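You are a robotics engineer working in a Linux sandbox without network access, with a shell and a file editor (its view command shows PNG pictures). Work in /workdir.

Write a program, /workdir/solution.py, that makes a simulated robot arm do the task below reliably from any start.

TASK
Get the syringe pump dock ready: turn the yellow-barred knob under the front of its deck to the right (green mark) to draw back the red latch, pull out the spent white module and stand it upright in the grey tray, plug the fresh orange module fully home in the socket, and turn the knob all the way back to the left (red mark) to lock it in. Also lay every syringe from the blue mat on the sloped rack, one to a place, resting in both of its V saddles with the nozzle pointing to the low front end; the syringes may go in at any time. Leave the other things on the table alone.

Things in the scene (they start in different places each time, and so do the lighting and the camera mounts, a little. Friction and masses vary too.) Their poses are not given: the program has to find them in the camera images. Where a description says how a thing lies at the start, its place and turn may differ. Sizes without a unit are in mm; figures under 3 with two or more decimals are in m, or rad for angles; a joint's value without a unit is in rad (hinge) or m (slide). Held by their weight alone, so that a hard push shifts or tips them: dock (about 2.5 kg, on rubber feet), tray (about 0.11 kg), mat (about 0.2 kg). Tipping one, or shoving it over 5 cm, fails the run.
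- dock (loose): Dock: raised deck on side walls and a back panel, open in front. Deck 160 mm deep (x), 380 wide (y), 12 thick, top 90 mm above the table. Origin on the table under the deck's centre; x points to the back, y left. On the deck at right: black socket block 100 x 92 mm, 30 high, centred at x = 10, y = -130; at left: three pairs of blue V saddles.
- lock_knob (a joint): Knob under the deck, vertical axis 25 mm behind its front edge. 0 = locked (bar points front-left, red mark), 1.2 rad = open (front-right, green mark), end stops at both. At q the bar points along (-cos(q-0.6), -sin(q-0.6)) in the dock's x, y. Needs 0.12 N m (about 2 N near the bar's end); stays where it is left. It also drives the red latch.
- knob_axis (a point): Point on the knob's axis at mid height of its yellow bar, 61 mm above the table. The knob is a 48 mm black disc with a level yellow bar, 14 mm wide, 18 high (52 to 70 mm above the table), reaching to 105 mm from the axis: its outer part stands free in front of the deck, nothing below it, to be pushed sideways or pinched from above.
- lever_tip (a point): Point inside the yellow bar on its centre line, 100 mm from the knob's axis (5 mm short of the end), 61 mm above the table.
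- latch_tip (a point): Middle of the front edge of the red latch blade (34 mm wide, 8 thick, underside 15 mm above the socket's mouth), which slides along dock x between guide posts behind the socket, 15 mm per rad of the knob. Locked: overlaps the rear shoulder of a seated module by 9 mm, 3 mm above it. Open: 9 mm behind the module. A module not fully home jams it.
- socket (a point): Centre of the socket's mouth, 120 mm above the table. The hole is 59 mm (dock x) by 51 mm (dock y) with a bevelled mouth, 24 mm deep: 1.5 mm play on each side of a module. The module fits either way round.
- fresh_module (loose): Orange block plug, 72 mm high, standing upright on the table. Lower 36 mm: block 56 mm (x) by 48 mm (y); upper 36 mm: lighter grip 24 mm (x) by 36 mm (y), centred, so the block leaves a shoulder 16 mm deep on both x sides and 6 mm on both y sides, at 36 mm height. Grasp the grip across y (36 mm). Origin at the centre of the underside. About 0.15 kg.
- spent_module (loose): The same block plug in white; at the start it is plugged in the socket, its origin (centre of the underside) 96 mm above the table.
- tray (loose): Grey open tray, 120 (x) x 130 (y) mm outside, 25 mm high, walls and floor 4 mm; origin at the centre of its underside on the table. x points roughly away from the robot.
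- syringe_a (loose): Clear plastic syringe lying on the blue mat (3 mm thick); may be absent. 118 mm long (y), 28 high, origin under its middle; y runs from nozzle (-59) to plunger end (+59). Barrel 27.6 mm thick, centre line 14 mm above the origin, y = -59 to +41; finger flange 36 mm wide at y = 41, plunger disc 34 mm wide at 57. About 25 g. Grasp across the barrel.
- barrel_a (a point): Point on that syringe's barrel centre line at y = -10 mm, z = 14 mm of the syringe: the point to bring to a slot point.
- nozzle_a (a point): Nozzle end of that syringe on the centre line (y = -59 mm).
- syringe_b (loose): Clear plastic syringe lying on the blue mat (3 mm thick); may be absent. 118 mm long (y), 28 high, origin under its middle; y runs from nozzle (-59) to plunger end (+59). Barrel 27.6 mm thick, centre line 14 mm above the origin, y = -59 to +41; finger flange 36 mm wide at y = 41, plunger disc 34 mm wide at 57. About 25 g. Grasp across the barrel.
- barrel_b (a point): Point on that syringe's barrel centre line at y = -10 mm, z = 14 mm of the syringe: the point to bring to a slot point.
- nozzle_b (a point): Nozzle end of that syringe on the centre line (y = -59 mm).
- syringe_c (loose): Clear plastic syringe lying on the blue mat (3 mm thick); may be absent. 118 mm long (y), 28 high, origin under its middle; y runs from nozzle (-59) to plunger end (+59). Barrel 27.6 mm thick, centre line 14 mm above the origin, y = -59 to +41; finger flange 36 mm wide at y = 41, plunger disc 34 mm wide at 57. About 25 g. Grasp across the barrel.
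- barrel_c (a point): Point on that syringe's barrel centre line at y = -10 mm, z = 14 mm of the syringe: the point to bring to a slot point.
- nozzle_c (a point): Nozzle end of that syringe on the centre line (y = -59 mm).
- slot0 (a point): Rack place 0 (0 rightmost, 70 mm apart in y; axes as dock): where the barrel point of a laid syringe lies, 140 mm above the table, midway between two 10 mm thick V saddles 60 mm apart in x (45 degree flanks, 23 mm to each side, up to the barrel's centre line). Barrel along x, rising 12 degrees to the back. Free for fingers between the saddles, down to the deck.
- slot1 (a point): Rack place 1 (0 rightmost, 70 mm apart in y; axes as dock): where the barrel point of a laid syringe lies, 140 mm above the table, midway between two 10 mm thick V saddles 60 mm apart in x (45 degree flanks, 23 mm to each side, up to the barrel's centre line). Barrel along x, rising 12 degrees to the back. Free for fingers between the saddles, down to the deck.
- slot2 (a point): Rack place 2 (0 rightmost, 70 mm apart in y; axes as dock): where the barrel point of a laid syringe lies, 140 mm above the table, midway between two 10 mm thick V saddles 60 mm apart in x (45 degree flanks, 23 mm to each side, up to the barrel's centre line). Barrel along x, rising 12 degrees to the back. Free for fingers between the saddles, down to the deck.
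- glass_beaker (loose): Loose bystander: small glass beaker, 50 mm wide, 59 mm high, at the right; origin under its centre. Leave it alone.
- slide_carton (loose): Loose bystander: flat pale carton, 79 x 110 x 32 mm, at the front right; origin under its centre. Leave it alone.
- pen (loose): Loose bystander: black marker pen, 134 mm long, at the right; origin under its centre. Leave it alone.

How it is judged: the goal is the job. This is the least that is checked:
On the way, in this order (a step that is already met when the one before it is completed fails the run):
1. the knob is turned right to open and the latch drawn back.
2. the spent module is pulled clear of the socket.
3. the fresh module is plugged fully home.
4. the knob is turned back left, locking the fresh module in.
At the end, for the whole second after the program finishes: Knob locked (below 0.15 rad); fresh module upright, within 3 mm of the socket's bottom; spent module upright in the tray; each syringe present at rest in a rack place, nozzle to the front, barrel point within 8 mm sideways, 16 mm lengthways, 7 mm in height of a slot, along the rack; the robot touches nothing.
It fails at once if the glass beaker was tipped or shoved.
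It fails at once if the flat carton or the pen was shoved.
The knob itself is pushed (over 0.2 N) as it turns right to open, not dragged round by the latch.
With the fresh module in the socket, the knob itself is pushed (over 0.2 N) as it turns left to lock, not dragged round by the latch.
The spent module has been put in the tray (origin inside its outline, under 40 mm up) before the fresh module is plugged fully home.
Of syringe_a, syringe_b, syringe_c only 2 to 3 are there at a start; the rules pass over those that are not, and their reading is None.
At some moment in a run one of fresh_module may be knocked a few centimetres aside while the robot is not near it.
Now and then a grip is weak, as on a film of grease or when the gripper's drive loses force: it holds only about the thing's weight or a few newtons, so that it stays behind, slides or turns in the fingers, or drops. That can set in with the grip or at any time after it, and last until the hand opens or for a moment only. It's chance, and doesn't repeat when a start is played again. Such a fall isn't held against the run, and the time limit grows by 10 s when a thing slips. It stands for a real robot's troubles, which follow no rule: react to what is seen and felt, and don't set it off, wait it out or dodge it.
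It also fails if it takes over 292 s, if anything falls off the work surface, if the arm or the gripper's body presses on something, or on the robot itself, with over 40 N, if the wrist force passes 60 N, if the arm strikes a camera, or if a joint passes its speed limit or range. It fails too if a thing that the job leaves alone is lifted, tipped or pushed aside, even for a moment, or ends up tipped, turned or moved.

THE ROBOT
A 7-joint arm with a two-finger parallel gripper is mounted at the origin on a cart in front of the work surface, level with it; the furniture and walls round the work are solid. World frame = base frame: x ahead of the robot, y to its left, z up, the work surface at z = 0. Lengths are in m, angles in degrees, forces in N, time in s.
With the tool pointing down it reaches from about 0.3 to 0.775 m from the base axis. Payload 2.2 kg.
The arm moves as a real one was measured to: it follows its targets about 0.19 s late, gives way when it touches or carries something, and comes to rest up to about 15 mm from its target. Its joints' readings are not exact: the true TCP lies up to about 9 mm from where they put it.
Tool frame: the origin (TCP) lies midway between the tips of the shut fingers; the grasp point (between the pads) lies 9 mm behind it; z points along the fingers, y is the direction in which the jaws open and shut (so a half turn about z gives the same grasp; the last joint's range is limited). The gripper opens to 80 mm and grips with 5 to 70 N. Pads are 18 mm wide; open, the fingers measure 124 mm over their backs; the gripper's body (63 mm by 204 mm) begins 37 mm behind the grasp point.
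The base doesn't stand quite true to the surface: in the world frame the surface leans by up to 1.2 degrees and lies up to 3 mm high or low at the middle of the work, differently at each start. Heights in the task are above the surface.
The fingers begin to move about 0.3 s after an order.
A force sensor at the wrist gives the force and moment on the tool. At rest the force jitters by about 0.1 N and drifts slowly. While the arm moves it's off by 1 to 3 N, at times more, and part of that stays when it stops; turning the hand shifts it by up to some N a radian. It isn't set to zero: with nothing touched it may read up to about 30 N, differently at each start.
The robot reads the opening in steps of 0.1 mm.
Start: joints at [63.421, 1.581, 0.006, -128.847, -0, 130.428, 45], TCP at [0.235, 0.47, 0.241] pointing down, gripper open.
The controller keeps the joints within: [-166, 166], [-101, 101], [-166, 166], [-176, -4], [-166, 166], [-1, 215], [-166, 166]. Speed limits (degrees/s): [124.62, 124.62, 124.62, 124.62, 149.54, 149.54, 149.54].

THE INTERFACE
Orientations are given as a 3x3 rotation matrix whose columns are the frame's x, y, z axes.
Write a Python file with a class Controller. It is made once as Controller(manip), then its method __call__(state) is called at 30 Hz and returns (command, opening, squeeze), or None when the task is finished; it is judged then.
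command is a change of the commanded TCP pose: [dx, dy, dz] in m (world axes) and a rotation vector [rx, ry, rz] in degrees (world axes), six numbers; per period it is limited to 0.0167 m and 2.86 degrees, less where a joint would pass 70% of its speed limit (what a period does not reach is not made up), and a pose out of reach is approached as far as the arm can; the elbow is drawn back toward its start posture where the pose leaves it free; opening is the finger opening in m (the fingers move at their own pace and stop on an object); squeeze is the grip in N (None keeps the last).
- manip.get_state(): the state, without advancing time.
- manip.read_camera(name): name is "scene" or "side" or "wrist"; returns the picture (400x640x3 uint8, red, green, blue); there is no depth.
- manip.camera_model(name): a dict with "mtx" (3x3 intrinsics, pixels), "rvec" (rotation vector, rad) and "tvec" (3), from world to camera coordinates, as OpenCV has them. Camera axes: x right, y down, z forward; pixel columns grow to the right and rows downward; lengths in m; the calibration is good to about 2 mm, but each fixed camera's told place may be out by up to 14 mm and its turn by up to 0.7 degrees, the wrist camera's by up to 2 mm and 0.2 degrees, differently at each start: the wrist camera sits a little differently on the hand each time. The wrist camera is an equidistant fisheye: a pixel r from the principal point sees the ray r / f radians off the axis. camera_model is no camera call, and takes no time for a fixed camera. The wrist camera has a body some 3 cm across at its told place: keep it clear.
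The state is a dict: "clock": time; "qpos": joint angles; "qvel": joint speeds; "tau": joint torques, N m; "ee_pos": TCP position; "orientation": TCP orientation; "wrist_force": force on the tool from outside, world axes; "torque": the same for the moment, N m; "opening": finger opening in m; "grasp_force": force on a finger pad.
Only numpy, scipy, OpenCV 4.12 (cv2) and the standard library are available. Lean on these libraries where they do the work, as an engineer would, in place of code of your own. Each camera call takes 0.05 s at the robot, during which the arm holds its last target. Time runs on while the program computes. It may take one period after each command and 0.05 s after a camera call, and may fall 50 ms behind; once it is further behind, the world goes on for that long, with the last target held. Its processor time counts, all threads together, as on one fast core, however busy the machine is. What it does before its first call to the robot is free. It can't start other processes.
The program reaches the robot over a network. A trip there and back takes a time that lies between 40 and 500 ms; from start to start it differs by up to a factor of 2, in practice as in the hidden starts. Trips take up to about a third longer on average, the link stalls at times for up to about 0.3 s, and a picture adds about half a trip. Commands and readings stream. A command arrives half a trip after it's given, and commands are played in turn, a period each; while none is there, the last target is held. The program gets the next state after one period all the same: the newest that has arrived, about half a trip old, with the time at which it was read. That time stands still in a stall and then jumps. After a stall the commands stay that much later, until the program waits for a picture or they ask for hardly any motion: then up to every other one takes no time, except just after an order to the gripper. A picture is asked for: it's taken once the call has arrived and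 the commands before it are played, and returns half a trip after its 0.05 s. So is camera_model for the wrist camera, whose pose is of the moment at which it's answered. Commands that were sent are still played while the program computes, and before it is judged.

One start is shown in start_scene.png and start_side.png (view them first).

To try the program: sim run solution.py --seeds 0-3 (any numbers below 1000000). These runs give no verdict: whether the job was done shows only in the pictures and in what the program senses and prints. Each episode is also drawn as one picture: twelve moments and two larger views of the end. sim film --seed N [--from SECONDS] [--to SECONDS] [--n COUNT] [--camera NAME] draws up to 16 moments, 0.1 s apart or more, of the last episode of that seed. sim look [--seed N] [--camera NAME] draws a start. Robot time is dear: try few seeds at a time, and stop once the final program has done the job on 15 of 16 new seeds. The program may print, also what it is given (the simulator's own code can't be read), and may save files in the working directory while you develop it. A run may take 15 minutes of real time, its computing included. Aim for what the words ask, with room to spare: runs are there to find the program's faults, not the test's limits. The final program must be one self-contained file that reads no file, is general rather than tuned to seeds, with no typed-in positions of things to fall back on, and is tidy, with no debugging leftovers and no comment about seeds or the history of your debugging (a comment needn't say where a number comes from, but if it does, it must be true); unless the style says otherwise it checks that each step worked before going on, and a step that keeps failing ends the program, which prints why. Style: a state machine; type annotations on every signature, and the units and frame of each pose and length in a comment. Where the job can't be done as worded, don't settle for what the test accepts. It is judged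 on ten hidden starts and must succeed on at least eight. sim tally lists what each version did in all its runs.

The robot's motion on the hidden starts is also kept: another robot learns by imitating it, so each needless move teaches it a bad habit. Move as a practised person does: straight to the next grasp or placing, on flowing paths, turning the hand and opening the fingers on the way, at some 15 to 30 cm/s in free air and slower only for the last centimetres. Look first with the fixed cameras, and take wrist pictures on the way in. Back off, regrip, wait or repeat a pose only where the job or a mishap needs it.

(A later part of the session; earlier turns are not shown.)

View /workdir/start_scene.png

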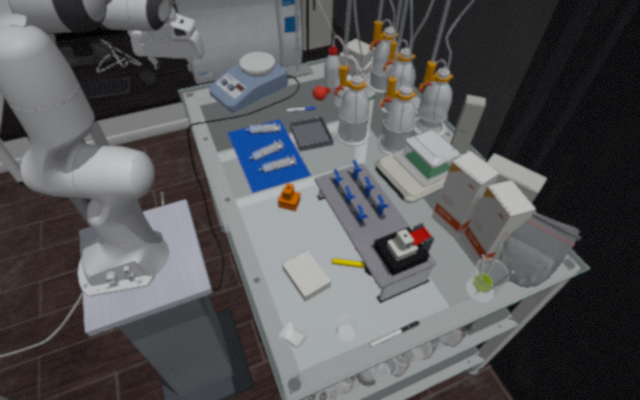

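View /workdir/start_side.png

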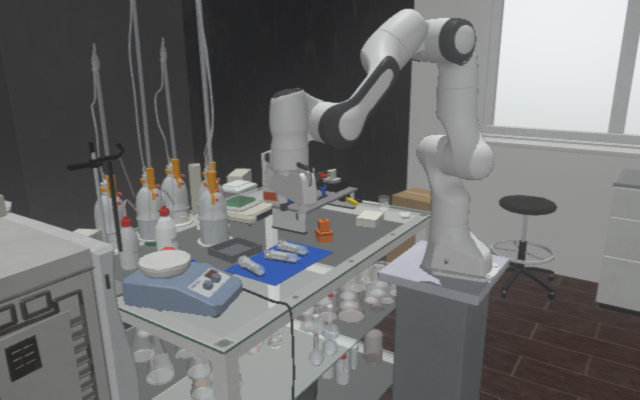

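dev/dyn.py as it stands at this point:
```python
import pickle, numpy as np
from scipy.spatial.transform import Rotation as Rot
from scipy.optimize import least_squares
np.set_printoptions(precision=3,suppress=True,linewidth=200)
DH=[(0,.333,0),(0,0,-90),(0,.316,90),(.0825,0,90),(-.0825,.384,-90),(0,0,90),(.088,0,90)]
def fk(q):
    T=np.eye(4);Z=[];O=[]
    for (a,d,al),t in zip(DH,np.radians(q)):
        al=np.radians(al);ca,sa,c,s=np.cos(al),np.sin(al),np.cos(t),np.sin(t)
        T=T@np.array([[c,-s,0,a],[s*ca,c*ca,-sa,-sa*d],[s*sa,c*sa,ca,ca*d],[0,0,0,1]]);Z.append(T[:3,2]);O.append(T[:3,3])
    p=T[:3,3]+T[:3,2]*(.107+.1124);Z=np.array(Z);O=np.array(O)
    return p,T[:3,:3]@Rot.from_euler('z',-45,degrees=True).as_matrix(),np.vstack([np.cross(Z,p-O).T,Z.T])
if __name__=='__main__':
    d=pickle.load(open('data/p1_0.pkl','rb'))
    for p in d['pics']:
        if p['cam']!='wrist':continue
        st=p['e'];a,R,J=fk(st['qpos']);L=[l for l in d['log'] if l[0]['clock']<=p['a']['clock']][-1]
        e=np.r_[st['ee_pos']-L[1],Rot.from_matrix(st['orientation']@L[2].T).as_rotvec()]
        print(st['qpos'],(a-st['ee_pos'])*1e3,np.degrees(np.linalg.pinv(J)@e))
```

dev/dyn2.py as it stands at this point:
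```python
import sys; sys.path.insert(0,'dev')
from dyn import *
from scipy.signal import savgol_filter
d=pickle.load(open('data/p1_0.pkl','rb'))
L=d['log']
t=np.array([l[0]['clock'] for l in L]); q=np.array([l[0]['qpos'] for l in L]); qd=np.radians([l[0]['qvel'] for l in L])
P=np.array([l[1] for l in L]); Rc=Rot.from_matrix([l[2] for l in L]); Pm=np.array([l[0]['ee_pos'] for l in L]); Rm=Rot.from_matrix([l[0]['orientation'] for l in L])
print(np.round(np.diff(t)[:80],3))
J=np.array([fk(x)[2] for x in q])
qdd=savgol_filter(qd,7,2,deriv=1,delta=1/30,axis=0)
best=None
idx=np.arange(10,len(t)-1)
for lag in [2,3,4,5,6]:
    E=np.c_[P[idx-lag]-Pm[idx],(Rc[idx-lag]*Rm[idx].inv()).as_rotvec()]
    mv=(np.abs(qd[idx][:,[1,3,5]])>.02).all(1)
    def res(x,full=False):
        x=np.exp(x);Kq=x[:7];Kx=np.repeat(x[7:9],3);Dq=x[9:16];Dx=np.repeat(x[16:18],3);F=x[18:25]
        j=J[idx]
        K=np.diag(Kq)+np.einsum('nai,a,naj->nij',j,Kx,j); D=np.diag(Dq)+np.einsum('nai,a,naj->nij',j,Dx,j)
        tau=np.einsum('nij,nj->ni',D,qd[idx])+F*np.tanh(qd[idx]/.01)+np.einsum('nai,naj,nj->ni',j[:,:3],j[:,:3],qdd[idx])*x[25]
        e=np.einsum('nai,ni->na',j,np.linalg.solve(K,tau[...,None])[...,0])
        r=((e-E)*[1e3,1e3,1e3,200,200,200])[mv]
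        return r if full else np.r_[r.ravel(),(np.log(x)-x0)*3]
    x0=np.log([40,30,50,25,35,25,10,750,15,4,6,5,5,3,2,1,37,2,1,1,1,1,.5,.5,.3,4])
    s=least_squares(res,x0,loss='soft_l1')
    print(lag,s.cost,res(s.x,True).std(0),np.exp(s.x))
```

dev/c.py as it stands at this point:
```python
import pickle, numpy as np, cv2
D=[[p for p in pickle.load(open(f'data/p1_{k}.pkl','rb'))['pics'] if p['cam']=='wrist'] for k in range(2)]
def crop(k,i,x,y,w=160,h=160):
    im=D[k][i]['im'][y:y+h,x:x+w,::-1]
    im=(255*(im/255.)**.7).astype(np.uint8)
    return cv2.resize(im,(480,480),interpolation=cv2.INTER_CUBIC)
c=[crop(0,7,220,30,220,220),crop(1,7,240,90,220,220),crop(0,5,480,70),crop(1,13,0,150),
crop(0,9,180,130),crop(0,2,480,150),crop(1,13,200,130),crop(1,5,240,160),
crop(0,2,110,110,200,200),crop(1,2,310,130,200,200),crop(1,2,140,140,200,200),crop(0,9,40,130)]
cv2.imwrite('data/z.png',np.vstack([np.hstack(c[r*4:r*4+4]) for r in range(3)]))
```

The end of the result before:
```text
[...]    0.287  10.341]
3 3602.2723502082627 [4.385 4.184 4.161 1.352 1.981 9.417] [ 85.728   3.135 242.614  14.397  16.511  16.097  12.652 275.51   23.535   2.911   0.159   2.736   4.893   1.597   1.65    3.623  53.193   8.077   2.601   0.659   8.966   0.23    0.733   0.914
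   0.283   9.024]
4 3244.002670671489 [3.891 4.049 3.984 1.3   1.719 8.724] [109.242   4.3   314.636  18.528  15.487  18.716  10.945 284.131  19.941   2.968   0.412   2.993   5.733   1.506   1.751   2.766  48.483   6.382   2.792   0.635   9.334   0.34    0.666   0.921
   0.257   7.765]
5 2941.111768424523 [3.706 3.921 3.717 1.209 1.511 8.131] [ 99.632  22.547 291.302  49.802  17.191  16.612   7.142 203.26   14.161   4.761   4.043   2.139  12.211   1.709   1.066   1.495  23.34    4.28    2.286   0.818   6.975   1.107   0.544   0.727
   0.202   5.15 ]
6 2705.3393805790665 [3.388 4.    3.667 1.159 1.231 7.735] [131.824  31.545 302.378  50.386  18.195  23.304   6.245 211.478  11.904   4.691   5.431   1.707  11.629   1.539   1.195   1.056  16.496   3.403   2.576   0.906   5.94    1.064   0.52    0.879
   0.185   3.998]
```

```bash
cd /workdir; cat > dev/plot.py <<'E'
import numpy as np, cv2
COL=[(0,0,220),(0,160,0),(220,0,0),(0,150,200),(200,0,200),(100,100,100),(0,0,0)]
def panel(t,Y,title,w=1800,h=230,lim=None):
    im=np.full((h,w,3),255,np.uint8);Y=np.asarray(Y).reshape(len(t),-1)
    lo,hi=lim or (np.nanmin(Y),np.nanmax(Y))
    fx=lambda t_:(t_-t[0])/(t[-1]-t[0])*(w-1); fy=lambda y:(hi-y)/(hi-lo+1e-9)*(h-10)+5
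    for s in range(int(t[0]),int(t[-1])+1):
        cv2.line(im,(int(fx(s)),0),(int(fx(s)),h),(225,)*3); cv2.putText(im,str(s),(int(fx(s)),h-3),0,.35,(0,0,0))
    cv2.line(im,(0,int(fy(0))),(w,int(fy(0))),(170,)*3)
    for i in range(Y.shape[1]): cv2.polylines(im,[np.c_[fx(t),fy(Y[:,i]).clip(-5,h+5)].astype(np.int32)],False,COL[i%7],1,cv2.LINE_AA)
    cv2.putText(im,f'{title} [{lo:.3g},{hi:.3g}]',(5,14),0,.5,(0,0,0)); im[-1]=0
    return im
E
cat > dev/dyn3.py <<'E'
import sys; sys.path.insert(0,'dev')
from dyn import *
from plot import *
d=pickle.load(open('data/p1_0.pkl','rb'))
L=d['log']
t=np.array([l[0]['clock'] for l in L]); q=np.array([l[0]['qpos'] for l in L]); qd=np.array([l[0]['qvel'] for l in L])
P=np.array([l[1] for l in L]); Rc=Rot.from_matrix([l[2] for l in L]); Pm=np.array([l[0]['ee_pos'] for l in L]); Rm=Rot.from_matrix([l[0]['orientation'] for l in L])
J=np.array([fk(x)[2] for x in q])
qc=q+np.degrees(np.einsum('nij,nj->ni',np.linalg.pinv(J),np.c_[P-Pm,(Rc*Rm.inv()).as_rotvec()]))
ps=[];n=600
for j in [0,1,3,4,5,6]:
    sh=np.array([np.interp(t-.3,t,qc[:,j])]).T[:,0]
    ps.append(panel(t[:n],np.c_[sh-q[:,j],qd[:,j]/10][:n],f'j{j+1} err(t-.3) , vel/10',lim=(-3,3)))
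cv2.imwrite('data/z.png',np.vstack(ps))
E
python3 dev/dyn3.py
```

View /workdir/data/z.png

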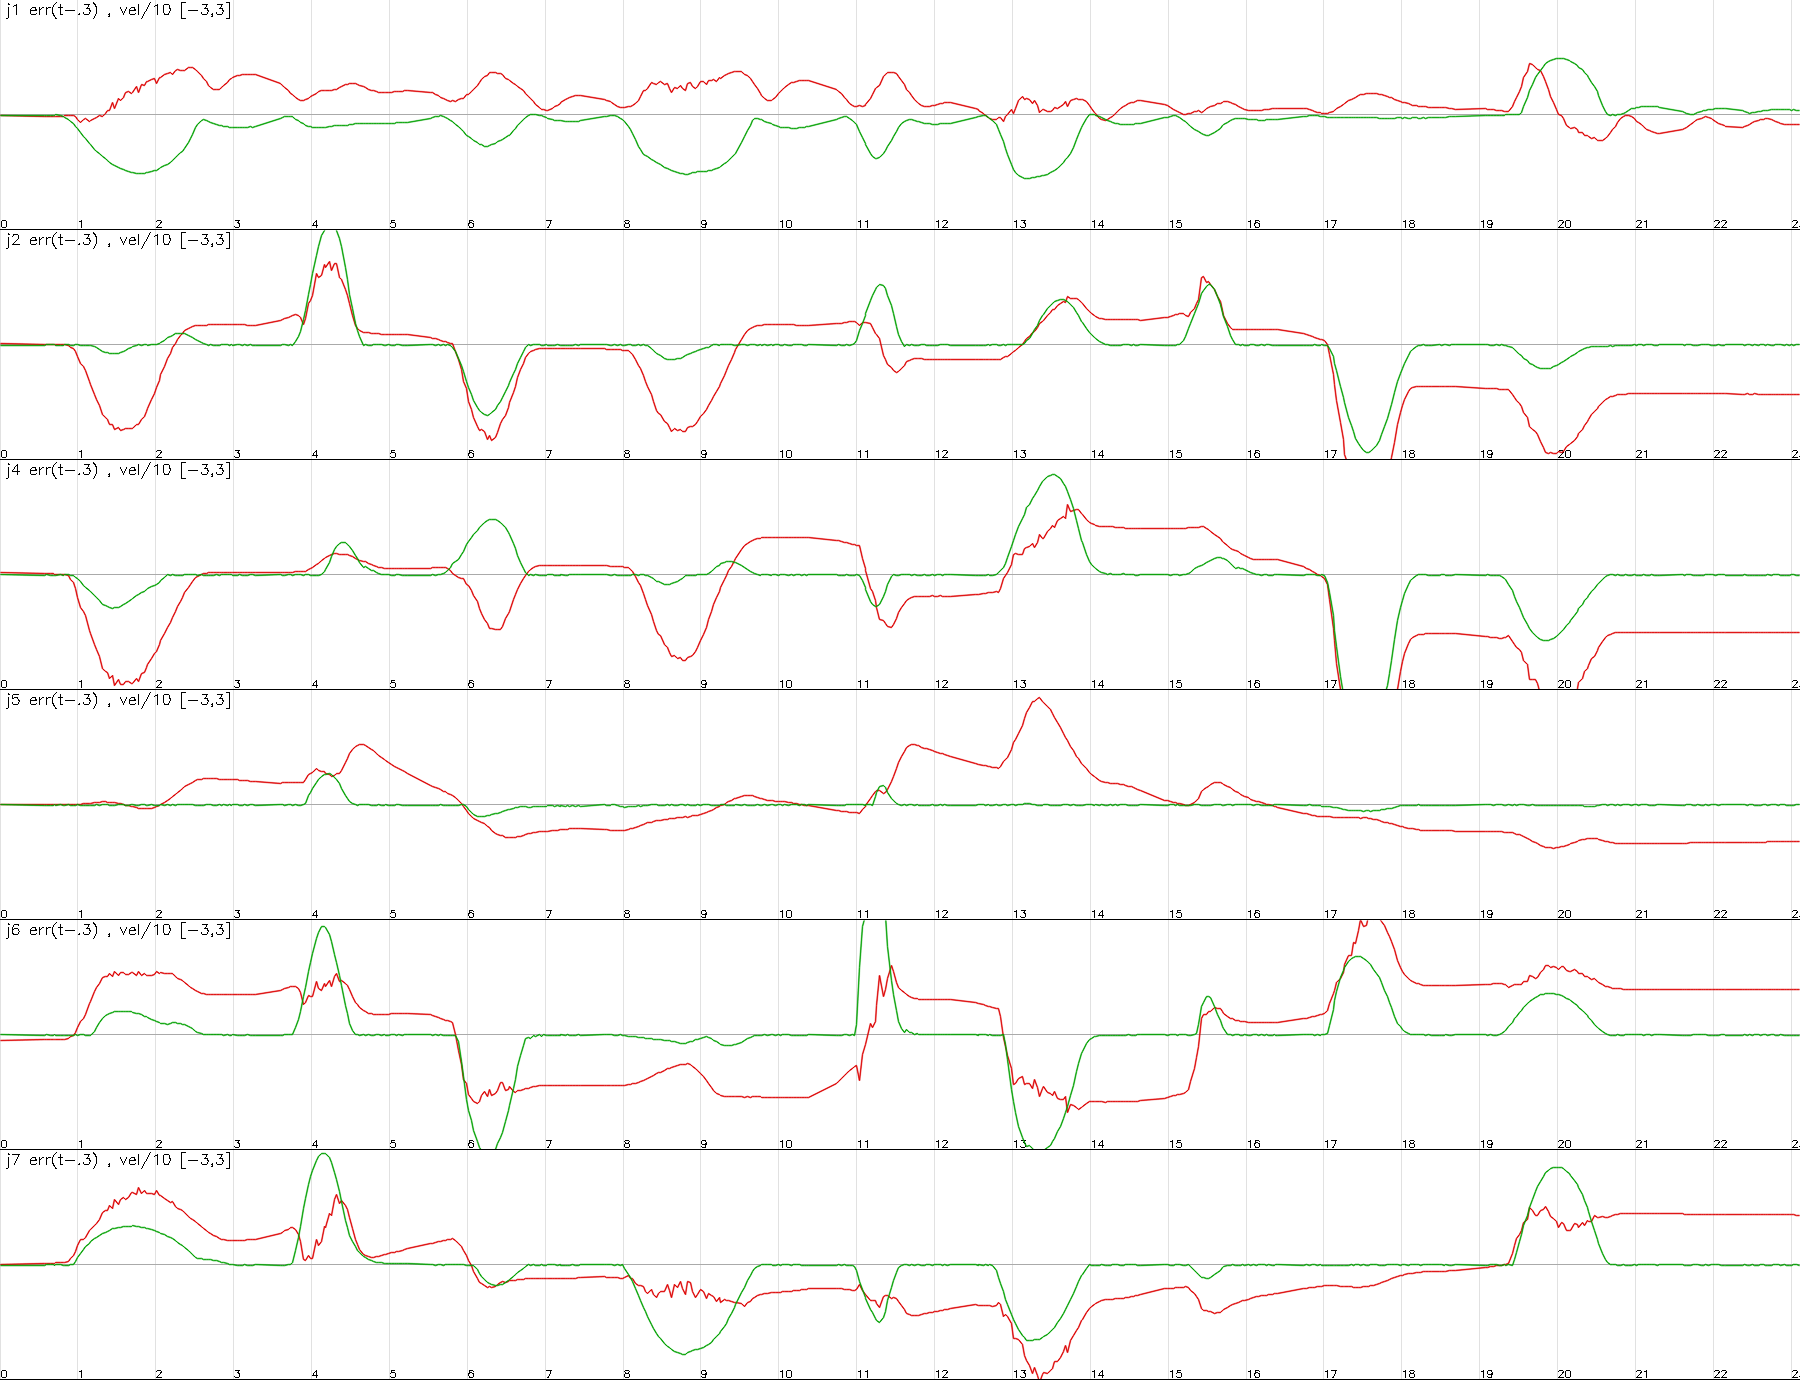

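```bash
cd /workdir; mkdir -p src; cat > src/10_geometry.py <<'E'
# ------------------------------------------------------------------------------------ geometry

def pose_of(position: Sequence[float] = (0, 0, 0), yaw: float = 0.0, pitch: float = 0.0,
            roll: float = 0.0) -> Pose:
    """Pose at a position (m), turned about z, then the new y, then the new x (degrees)."""
    pose = np.eye(4)
    pose[:3, :3] = Rotation.from_euler("ZYX", [yaw, pitch, roll], degrees=True).as_matrix()
    pose[:3, 3] = position
    return pose


def carry(pose: Pose, points: ArrayLike) -> Array:
    """Points (m) of the frame `pose`, expressed in that frame's parent."""
    return np.asarray(points, float) @ pose[:3, :3].T + pose[:3, 3]


def shifted(pose: Pose, offset: ArrayLike) -> Pose:
    """The pose moved by an offset (m) along its parent's axes."""
    moved = pose.copy()
    moved[:3, 3] += offset
    return moved


def heading(pose: Pose) -> float:
    """Direction of the pose's x axis about its parent's z axis, degrees."""
    return float(np.degrees(np.arctan2(pose[1, 0], pose[0, 0])))


def lean(pose: Pose) -> float:
    """Angle between the pose's z axis and its parent's, degrees."""
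    return float(np.degrees(np.arccos(np.clip(pose[2, 2], -1, 1))))


def twist_between(start: Pose, end: Pose) -> Array:
    """Shift (m) and rotation vector (rad) from one pose to another, in the axes of `start`."""
    step = inv(start) @ end
    return np.r_[step[:3, 3], Rotation.from_matrix(step[:3, :3]).as_rotvec()]


def twisted(pose: Pose, twist: Array) -> Pose:
    """The pose after a shift (m) and rotation vector (rad) in its own axes."""
    step = np.eye(4)
    step[:3, :3] = Rotation.from_rotvec(twist[3:]).as_matrix()
    step[:3, 3] = twist[:3]
    return pose @ step


def unit(vectors: Array) -> Array:
    """Vectors (last axis) scaled to length one."""
    return vectors / (np.linalg.norm(vectors, axis=-1, keepdims=True) + 1e-12)


class Tone(Enum):
    """How a part stands out from its background in a picture."""
    ORANGE = auto()
    YELLOW = auto()
    RED = auto()
    BLUE = auto()
    BLACK = auto()
    PALE = auto()   # uncoloured and bright: the white module, the syringes
    GREY = auto()   # uncoloured, may be brighter or darker than its background
    UNSEEN = auto()  # only hides other parts


@dataclass(frozen=True)
class Part:
    """Convex prism: a counter-clockwise outline (m) in the x, y plane of `frame`, from z = -depth / 2
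    to depth / 2 (m). `frame` is given in the frame of the shape that the part belongs to."""
    outline: Array
    depth: float
    frame: Pose
    tone: Tone


def box(centre: Sequence[float], size: Sequence[float], tone: Tone, frame: Pose | None = None) -> Part:
    """Box with centre and size in mm, in `frame` (default: the shape's own frame)."""
    corners = np.array([[-1, -1], [1, -1], [1, 1], [-1, 1]]) * np.multiply(size[:2], MM / 2)
    place = pose_of(np.multiply(centre, MM))
    return Part(corners, size[2] * MM, place if frame is None else frame @ place, tone)


def rod(centre: Sequence[float], diameter: float, length: float, tone: Tone, along_x: bool = False,
        stretch: float = 0.0) -> Part:
    """Cylinder along z (or x), centre and sizes in mm, shape's frame; `stretch` widens it along y."""
    angles = (np.arange(16) + 0.5) * np.pi / 8
    outline = np.c_[np.cos(angles), np.sin(angles)] * diameter / 2 * 1.01
    outline[:, 1] += np.sign(outline[:, 1]) * stretch / 2
    return Part(outline * MM, length * MM, pose_of(np.multiply(centre, MM), pitch=90.0 * along_x), tone)


class Shape:
    """A rigid union of convex parts, with points sampled along their edges (m, shape's frame)."""

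    def __init__(self, parts: Sequence[Part], spacing: float) -> None:
        self.parts = list(parts)
        self.corners: list[Array] = []
        # Face planes (outward normal, offset in m) of every part, padded with repeats.
        self.planes = np.zeros((len(parts), max(len(part.outline) for part in parts) + 2, 4))
        samples, owners = [], []
        for index, part in enumerate(parts):
            count = len(part.outline)
            low, high = (carry(part.frame, np.c_[part.outline, np.full(count, side * part.depth / 2)])
                         for side in (-1, 1))
            up = part.frame[:3, 2]
            walls = unit(np.cross(np.roll(low, -1, 0) - low, up))
            normals = np.vstack([walls, -up, up])
            offsets = (normals * np.vstack([low, low[0], high[0]])).sum(1)
            self.planes[index] = np.resize(np.c_[normals, offsets], self.planes.shape[1:])
            self.corners.append(np.vstack([low, high]))
            for i in range(count):
                j = (i + 1) % count
                for start, end, first, second in ((low[i], low[j], walls[i], -up),
                                                  (high[i], high[j], walls[i], up),
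                                                  (low[j], high[j], walls[i], walls[j])):
                    steps = max(1, round(np.linalg.norm(end - start) / spacing))
                    for share in (np.arange(steps) + 0.5) / steps:
                        samples.append([start + share * (end - start), unit(end - start), first, second])
                        owners.append(index)
        self.points, self.tangents, self.first_normals, self.second_normals = np.moveaxis(samples, 1, 0)
        self.part_tones = np.array([part.tone.value for part in parts])
        self.tones = self.part_tones[owners]

    def crossings(self, eye: Array, points: Array) -> Array:
        """For each ray from `eye` through a point (m, shape's frame) and each part: where the ray
        enters the part, as a share of the way to the point; infinite if it misses."""
        normals, offsets = self.planes[..., :3], self.planes[..., 3]
        slope = ((points - eye) @ normals.reshape(-1, 3).T).reshape(-1, *offsets.shape)
        share = (offsets - normals @ eye) / np.where(slope == 0, 1e-12, slope)
        enter = np.where(slope < 0, share, -np.inf).max(2)
        leave = np.where(slope >= 0, share, np.inf).min(2)
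        return np.where((enter < leave) & (leave > 0), enter, np.inf)

    def distance(self, points: Array) -> Array:
        """Lower bound on the distance (m) of points (shape's frame) from the shape; negative inside."""
        heights = points @ self.planes[..., :3].reshape(-1, 3).T - self.planes[..., 3].ravel()
        return heights.reshape(-1, *self.planes.shape[:2]).max(2).min(1)

E
cat > src/00_head.py <<'E'
"""Service the syringe pump dock: swap its module, lock it, and lay the syringes on the rack."""
from __future__ import annotations

from collections import deque
from collections.abc import Callable, Generator, Sequence
from dataclasses import dataclass
from enum import Enum, auto
from functools import cached_property, lru_cache
from itertools import product
from typing import Any

import cv2
import numpy as np
from numpy.linalg import inv
from numpy.typing import ArrayLike, NDArray
from scipy.spatial.transform import Rotation

Array = NDArray[Any]
Pose = NDArray[np.float64]
MM = 0.001

E
cat > src/30_vision.py <<'E'
# -------------------------------------------------------------------------------------- vision

# Hue and its tolerance (degrees) of the coloured things.
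HUES = {Tone.ORANGE: (26.0, 15.0), Tone.YELLOW: (52.0, 14.0), Tone.RED: (0.0, 14.0), Tone.BLUE: (217.0, 25.0)}


def to_hsv(rgb: Array) -> Array:
    """Hue (degrees), saturation (0 to 1) and value (0 to 255) of an RGB array."""
    return cv2.cvtColor(rgb.astype(np.float32), cv2.COLOR_RGB2HSV)


def colour_score(hsv: Array, tone: Tone) -> Array:
    """How strongly each pixel has the tone's colour, 0 to 1; little changed by shadows."""
    hue, tolerance = HUES[tone]
    off = np.abs((hsv[..., 0] - hue + 180) % 360 - 180) / tolerance
    return np.clip(3 - 3 * off, 0, 1) * hsv[..., 1] * np.clip(hsv[..., 2] / 40, 0, 1)


def edge_response(hsv: Array, tone: Tone) -> Array:
    """For rows of pixels that run from inside a part to outside: how much each place looks like
    the part's edge. The result is shorter than the rows by one pixel at each end."""
    if tone in HUES:
        score = colour_score(hsv, tone)
        return np.maximum(score[:, :-2] - score[:, 2:], 0)
    light = np.log(hsv[..., 2] + 12)
    brighter = light[:, :-2] - light[:, 2:]
    if tone is Tone.BLACK:
        return np.clip(-brighter, 0, 0.8) * np.clip(2 - hsv[:, :-2, 2] / 60, 0, 1)
    colour = hsv[..., 1] * np.clip(hsv[..., 2] / 40, 0, 1)
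    step = np.maximum(brighter, (-0.5 if tone is Tone.PALE else -1.0) * brighter)
    plain_inside = np.clip(2.4 - 4 * colour[:, :-2], 0, 1)
    return np.minimum(step, 0.5) * plain_inside + np.maximum(colour[:, 2:] - colour[:, :-2], 0)


@dataclass
class View:
    """A picture with its camera: `pose` is the camera in the world frame (m), `matrix` in pixels.
    A wrist picture also has the TCP's pose (world frame, m) and the finger opening (m)."""
    image: Array
    matrix: Array
    pose: Pose
    hand: Pose | None = None
    opening: float = 0.0

    @cached_property
    def hsv(self) -> Array:
        return to_hsv(self.image)

    def project(self, points: Array) -> Array:
        """Pixels of world points (m)."""
        local = (points - self.pose[:3, 3]) @ self.pose[:3, :3]
        if self.hand is None:
            scale = 1 / np.maximum(local[..., 2], 1e-6)
        else:
            radius = np.hypot(local[..., 0], local[..., 1]) + 1e-12
            scale = np.arctan2(radius, local[..., 2]) / radius
        return local[..., :2] * scale[..., None] * self.matrix[0, 0] + self.matrix[:2, 2]

    def on_level(self, pixels: ArrayLike, height: float) -> Array:
        """World points (m) at z = `height` that are seen at the pixels."""
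        flat = (np.asarray(pixels, float) - self.matrix[:2, 2]) / self.matrix[0, 0]
        radius = np.linalg.norm(flat, axis=-1, keepdims=True) + 1e-12
        forward = np.ones_like(radius) if self.hand is None else radius / np.tan(radius)
        rays = np.concatenate([flat, forward], -1) @ self.pose[:3, :3].T
        return self.pose[:3, 3] + rays * (height - self.pose[2, 3]) / np.minimum(rays[..., 2:], -1e-6)

    def sees(self, points: Array) -> Array:
        """Which world points (m) lie in the picture and are not hidden by the gripper."""
        pixels = self.project(points)
        inside = ((pixels > 3) & (pixels < np.array(self.image.shape[1::-1]) - 4)).all(-1)
        if self.hand is not None and len(points):
            back = inv(self.hand)
            gripper = gripper_shape(round(self.opening / MM / 2) * 2)
            inside &= gripper.crossings(carry(back, self.pose[:3, 3]), carry(back, points)).min(1) > 1
        return inside


def sample(image: Array, pixels: Array) -> Array:
    """The image interpolated at a two-dimensional array of pixels; zero outside it."""
    return cv2.remap(image, pixels.astype(np.float32), None, cv2.INTER_LINEAR)


Placed = tuple[Shape, Pose]  # a shape and its pose in the world frame (m)


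def contour(view: View, shape: Shape, pose: Pose, others: Sequence[Placed]) -> tuple[Array, Array, Array]:
    """Visible outline of a shape at a world pose: points (m, shape's frame), unit directions out of
    the shape and across the line of sight (same frame), and the points' tones."""
    eye = carry(inv(pose), view.pose[:3, 3])
    sight = eye - shape.points
    on_outline = (sight * shape.first_normals).sum(1) * (sight * shape.second_normals).sum(1) < 0
    pick = np.flatnonzero(on_outline & (shape.tones != Tone.UNSEEN.value))
    pick = pick[view.sees(carry(pose, shape.points[pick]))]
    points, tones = shape.points[pick], shape.tones[pick]
    outward = unit(np.cross(shape.tangents[pick], sight[pick]))
    outward *= np.sign((outward * (shape.first_normals + shape.second_normals)[pick]).sum(1))[:, None]
    beside = points + 0.8 * MM * outward
    crossings = shape.crossings(eye, beside)
    same_tone = tones[:, None] == shape.part_tones
    keep = ~((crossings < 0.98) | (np.isfinite(crossings) & same_tone)).any(1)
    for other, other_pose in others:
        relative = inv(other_pose) @ pose
        keep &= other.crossings(carry(relative, eye), carry(relative, beside)).min(1) > 0.99
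    return points[keep], outward[keep], tones[keep]


def match_edges(view: View, pose: Pose, outline: tuple[Array, Array, Array], reach: int) -> tuple[Array, Array, Array]:
    """Search `reach` pixels to each side of an outline for its edges. For each point: how its pixel
    moves across the edge with a twist of the pose, how far off (pixels) the edge is, and its strength."""
    points, outward, tones = outline
    pixels = view.project(carry(pose, points))
    jacobian = np.stack([view.project(carry(pose, points + 1e-5 * axis)) - pixels for axis in np.eye(3)], -1) / 1e-5
    along = np.cross(outward, carry(inv(pose), view.pose[:3, 3]) - points)
    normals = unit(np.einsum("nij,nj->ni", jacobian, along))[:, ::-1] * [1, -1]
    normals *= np.sign(np.einsum("ni,nij,nj->n", normals, jacobian, outward))[:, None]
    steps = np.arange(-reach - 2, reach + 3)
    strips = sample(view.image, pixels[:, None] + steps[:, None] * normals[:, None]).astype(np.float32)
    hsv = to_hsv(strips)
    response = np.zeros((len(points), len(steps) - 2))
    for tone in np.unique(tones):
        response[tones == tone] = edge_response(hsv[tones == tone], Tone(tone))
    best = (response * (1 - 0.5 * np.abs(steps[1:-1]) / (reach + 1)))[:, 1:-1].argmax(1) + 1
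    rows = np.arange(len(points))
    # The edge lies at the centre of the colour change round the best place.
    near = best[:, None] + np.arange(-1, 3)
    change = np.linalg.norm(np.diff(strips, axis=1), axis=2)[rows[:, None], near] ** 2 + 1e-6
    offsets = (change * (steps[near] + 0.5)).sum(1) / change.sum(1)
    gradient = np.einsum("ni,nij->nj", normals, jacobian)
    return np.c_[gradient, np.cross(points, gradient)], offsets, response[rows, best]


@dataclass
class Fit:
    """A fitted world pose (m), and the share of the expected outline that was found there."""
    pose: Pose
    support: float


def fit_pose(views: Sequence[View], shape: Shape, guess: Pose, leeway: Sequence[float],
             reaches: Sequence[int] = (10, 5, 3, 2), others: Sequence[Placed] = ()) -> Fit:
    """Refine a world pose until the shape's outline lies on the pictures' edges. `leeway` is how
    far it may be from the guess: mm along, then degrees about, the shape's own axes."""
    stiffness = 1 / np.r_[np.multiply(leeway[:3], MM), np.radians(leeway[3:])] ** 2
    pose, support = guess, 0.0
    for reach in reaches:
        outlines = [(view, contour(view, shape, pose, others)) for view in views]
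        matches = [match_edges(view, pose, outline, reach) for view, outline in outlines if len(outline[0]) > 10]
        if not matches:
            return Fit(guess, 0.0)
        jacobian, offsets, strength = map(np.concatenate, zip(*matches))
        trust = np.clip(strength / 0.2, 0, 1) * 60 / max(len(offsets), 60)
        drift, twist = twist_between(guess, pose), np.zeros(6)
        for scale in np.geomspace(reach, max(reach / 5, 0.6), 6):
            weighted = jacobian.T * trust / (scale ** 2 + (offsets - jacobian @ twist) ** 2)
            twist = np.linalg.solve(weighted @ jacobian + np.diag(stiffness), weighted @ offsets - stiffness * drift)
        pose = twisted(pose, twist)
        support = float(np.mean((np.abs(offsets - jacobian @ twist) < 1.2) & (strength > 0.05)))
    return Fit(pose, support)

E
cat > src/20_shapes.py <<'E'
@lru_cache(maxsize=None)
def gripper_shape(opening: int) -> Shape:
    parts = [box((0, 0, -83), (63, 204, 74), Tone.UNSEEN)]
    for side in (-1, 1):
        parts += [box((0, side * (opening / 2 + 7), -10), (22, 18, 24), Tone.UNSEEN),
                  box((0, side * (opening / 2 + 14), -34), (26, 28, 26), Tone.UNSEEN)]
    return Shape(parts, 0.012)

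def module_shape(tone,dot=7,shrink=.5):
    return Shape([box((0, 0, 18), (56-shrink, 48-shrink, 36-shrink), tone), box((0, 0, 53), (24-shrink, 36-shrink, 38-shrink), tone), rod((0,0,72),dot,.4,Tone.BLACK)],.003)

def dock_shape(y0=0,xs=0,ky=-130,full=True,arm=(32,5,10),top=0,post=(14,12,0),latch=(50,),q=0):
    parts=[box((0,0,84),(160,380,12),Tone.GREY),box((10,-130,105),(100,92,30),Tone.BLACK)]
    if full:
        for k,s in product(range(3),(-1,1)):
            slot=pose_of(np.array([xs,y0+70*k,140])*MM,pitch=-12)
            for side in (-1,1):
                f=slot@pose_of(np.array([30*s,0,-19.5+top])*MM,roll=-45*side)
                parts.append(box((0,side*arm[1]/2,3+arm[0]/2-3),(arm[2],arm[1],arm[0]-3),Tone.BLUE,f))
            c=carry(slot,[.03*s,0,-.0195])/MM
            parts.append(box((c[0]+post[2],c[1],(c[2]-3+92)/2),(post[1],post[0],c[2]-3-92),Tone.BLUE))
    return Shape(parts,.006)
E
cat > dev/lib.py <<'E'
import glob,pickle,sys,time
exec(''.join(open(f).read() for f in sorted(glob.glob('/workdir/src/[0-3]*.py'))))
np.set_printoptions(precision=2,suppress=True,linewidth=200)
def cam_pose(cm):
    T=np.eye(4);T[:3,:3]=cv2.Rodrigues(cm['rvec'])[0];T[:3,3]=cm['tvec'];return inv(T)
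def probe_views(k):
    out=[]
    for p in pickle.load(open(f'/workdir/data/p1_{k}.pkl','rb'))['pics']:
        H=None
        if p['cam']=='wrist':
            H=np.eye(4);H[:3,:3]=p['e']['orientation'];H[:3,3]=p['e']['ee_pos']
        out.append(View(p['im'],p['cm']['mtx'],cam_pose(p['cm']),H,p['e']['opening']))
    return out
def fmt(T): return f"{T[:3,3]*1e3} {Rotation.from_matrix(T[:3,:3]).as_euler('ZYX',degrees=True)}"
def draw(view,items,s=2,crop=None,gam=.75):
    im=cv2.resize((255*(view.image[...,::-1]/255.)**gam).astype(np.uint8),None,fx=s,fy=s,interpolation=cv2.INTER_CUBIC)
    allp=[]
    for it in items:
        sh,T=it[:2]
        p=contour(view,sh,T,it[2] if len(it)>2 else ())[0]
        uv=(view.project(carry(T,p))+.5)*s-.5; allp.append(uv)
        for u in uv: cv2.circle(im,tuple(np.round(u*8).astype(int)),9,(0,255,0),-1,cv2.LINE_AA,3)
    if crop:
        a=np.vstack(allp); c=(a.min(0)+a.max(0))/2 if len(a) else np.array([320.,200])*s
        return cv2.getRectSubPix(im,crop,tuple(np.round(c)))
    return im
def grid(ims,n):
    ims=list(ims);ims+=[ims[0]*0]*(-len(ims)%n)
    return np.vstack([np.hstack(ims[i:i+n]) for i in range(0,len(ims),n)])
def ortho(view,T,xr,yr,z,res=.25):
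    Y,X=np.meshgrid(np.arange(yr[1],yr[0],-res),np.arange(xr[1],xr[0],-res))
    im=sample((255*(view.image[...,::-1]/255.)**.7).astype(np.uint8),view.project(carry(T,np.stack([X,Y,0*X+z],-1)*MM)))
    for x in range(int(np.ceil(xr[0]/20))*20,xr[1],20):
        r=int((xr[1]-x)/res);im[r:r+1,::4]=(0,255,255);cv2.putText(im,str(x),(0,r),0,.4,(0,255,255))
    for y in range(int(np.ceil(yr[0]/20))*20,yr[1],20):
        c=int((yr[1]-y)/res);im[::4,c:c+1]=(0,255,255);cv2.putText(im,str(y),(c,12),0,.4,(0,255,255))
    return im
E
cat > dev/d.py <<'E'
exec(open('dev/lib.py').read())
sh=dock_shape(full=False)
ims=[];res={}
for k in range(2):
    V=[v for v in probe_views(k) if v.hand is not None]
    px={0:[(221,35),(243,211)],1:[(234,41),(238,217)]}[k]
    a,b=V[4].on_level(px,.09); yaw=np.degrees(np.arctan2(*(a-b)[1::-1]))
    T=pose_of([*((a+b)/2)[:2],0],yaw)@pose_of([0,-.19,0])
    for i in [4,5,6,7,13]:
        t=time.time();f=fit_pose([V[i]],sh,T,(30,30,10,2,2,5),(14,8,5,3,2,2));print(k,i,fmt(f.pose),f.support,time.time()-t)
        if i==4:T=f.pose
        res[k,i]=f.pose
        if i in (4,7): ims.append(draw(V[i],[(sh,f.pose)],1.5))
pickle.dump(res,open('data/dockfits.pkl','wb'))
V=[v for v in probe_views(1) if v.hand is not None]
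o=[ortho(V[4],res[1,4],(-160,90),(-200,200),140,.25)]
cv2.imwrite('data/z.png',grid(ims,2));cv2.imwrite('data/z2.png',o[0])
E
python3 dev/d.py
```

View /workdir/data/z.png

View /workdir/data/z2.png

```text
0 4 [ 626.02 -121.11    5.73] [ 4.23 -2.19  0.09] 0.7702127659574468 0.018517732620239258
0 5 [ 625.25 -121.54    5.65] [ 4.23 -2.3   0.25] 0.7375565610859729 0.01352071762084961
0 6 [ 622.98 -122.95    4.05] [ 3.98 -1.95  0.3 ] 0.8647540983606558 0.011954784393310547
0 7 [ 621.82 -123.4     4.08] [ 4.04 -1.78  0.07] 0.8661417322834646 0.01201629638671875
0 13 [ 624.55 -120.34    8.19] [ 4.14 -0.64  0.5 ] 0.7874396135265701 0.01189279556274414
1 4 [ 598.55 -126.      3.07] [-1.97 -1.22 -0.73] 0.8553191489361702 0.013575315475463867
1 5 [ 598.16 -126.54    3.  ] [-2.   -1.56 -0.63] 0.7824074074074074 0.011562347412109375
1 6 [ 595.5  -128.22    1.01] [-2.19 -0.93 -0.67] 0.8875968992248062 0.012224674224853516
1 7 [ 594.45 -128.32    1.1 ] [-2.07 -0.35 -0.83] 0.8041666666666667 0.011824846267700195
1 13 [ 594.76 -128.8     4.41] [-2.05  1.24 -0.44] 0.8266666666666667 0.01612401008605957
```

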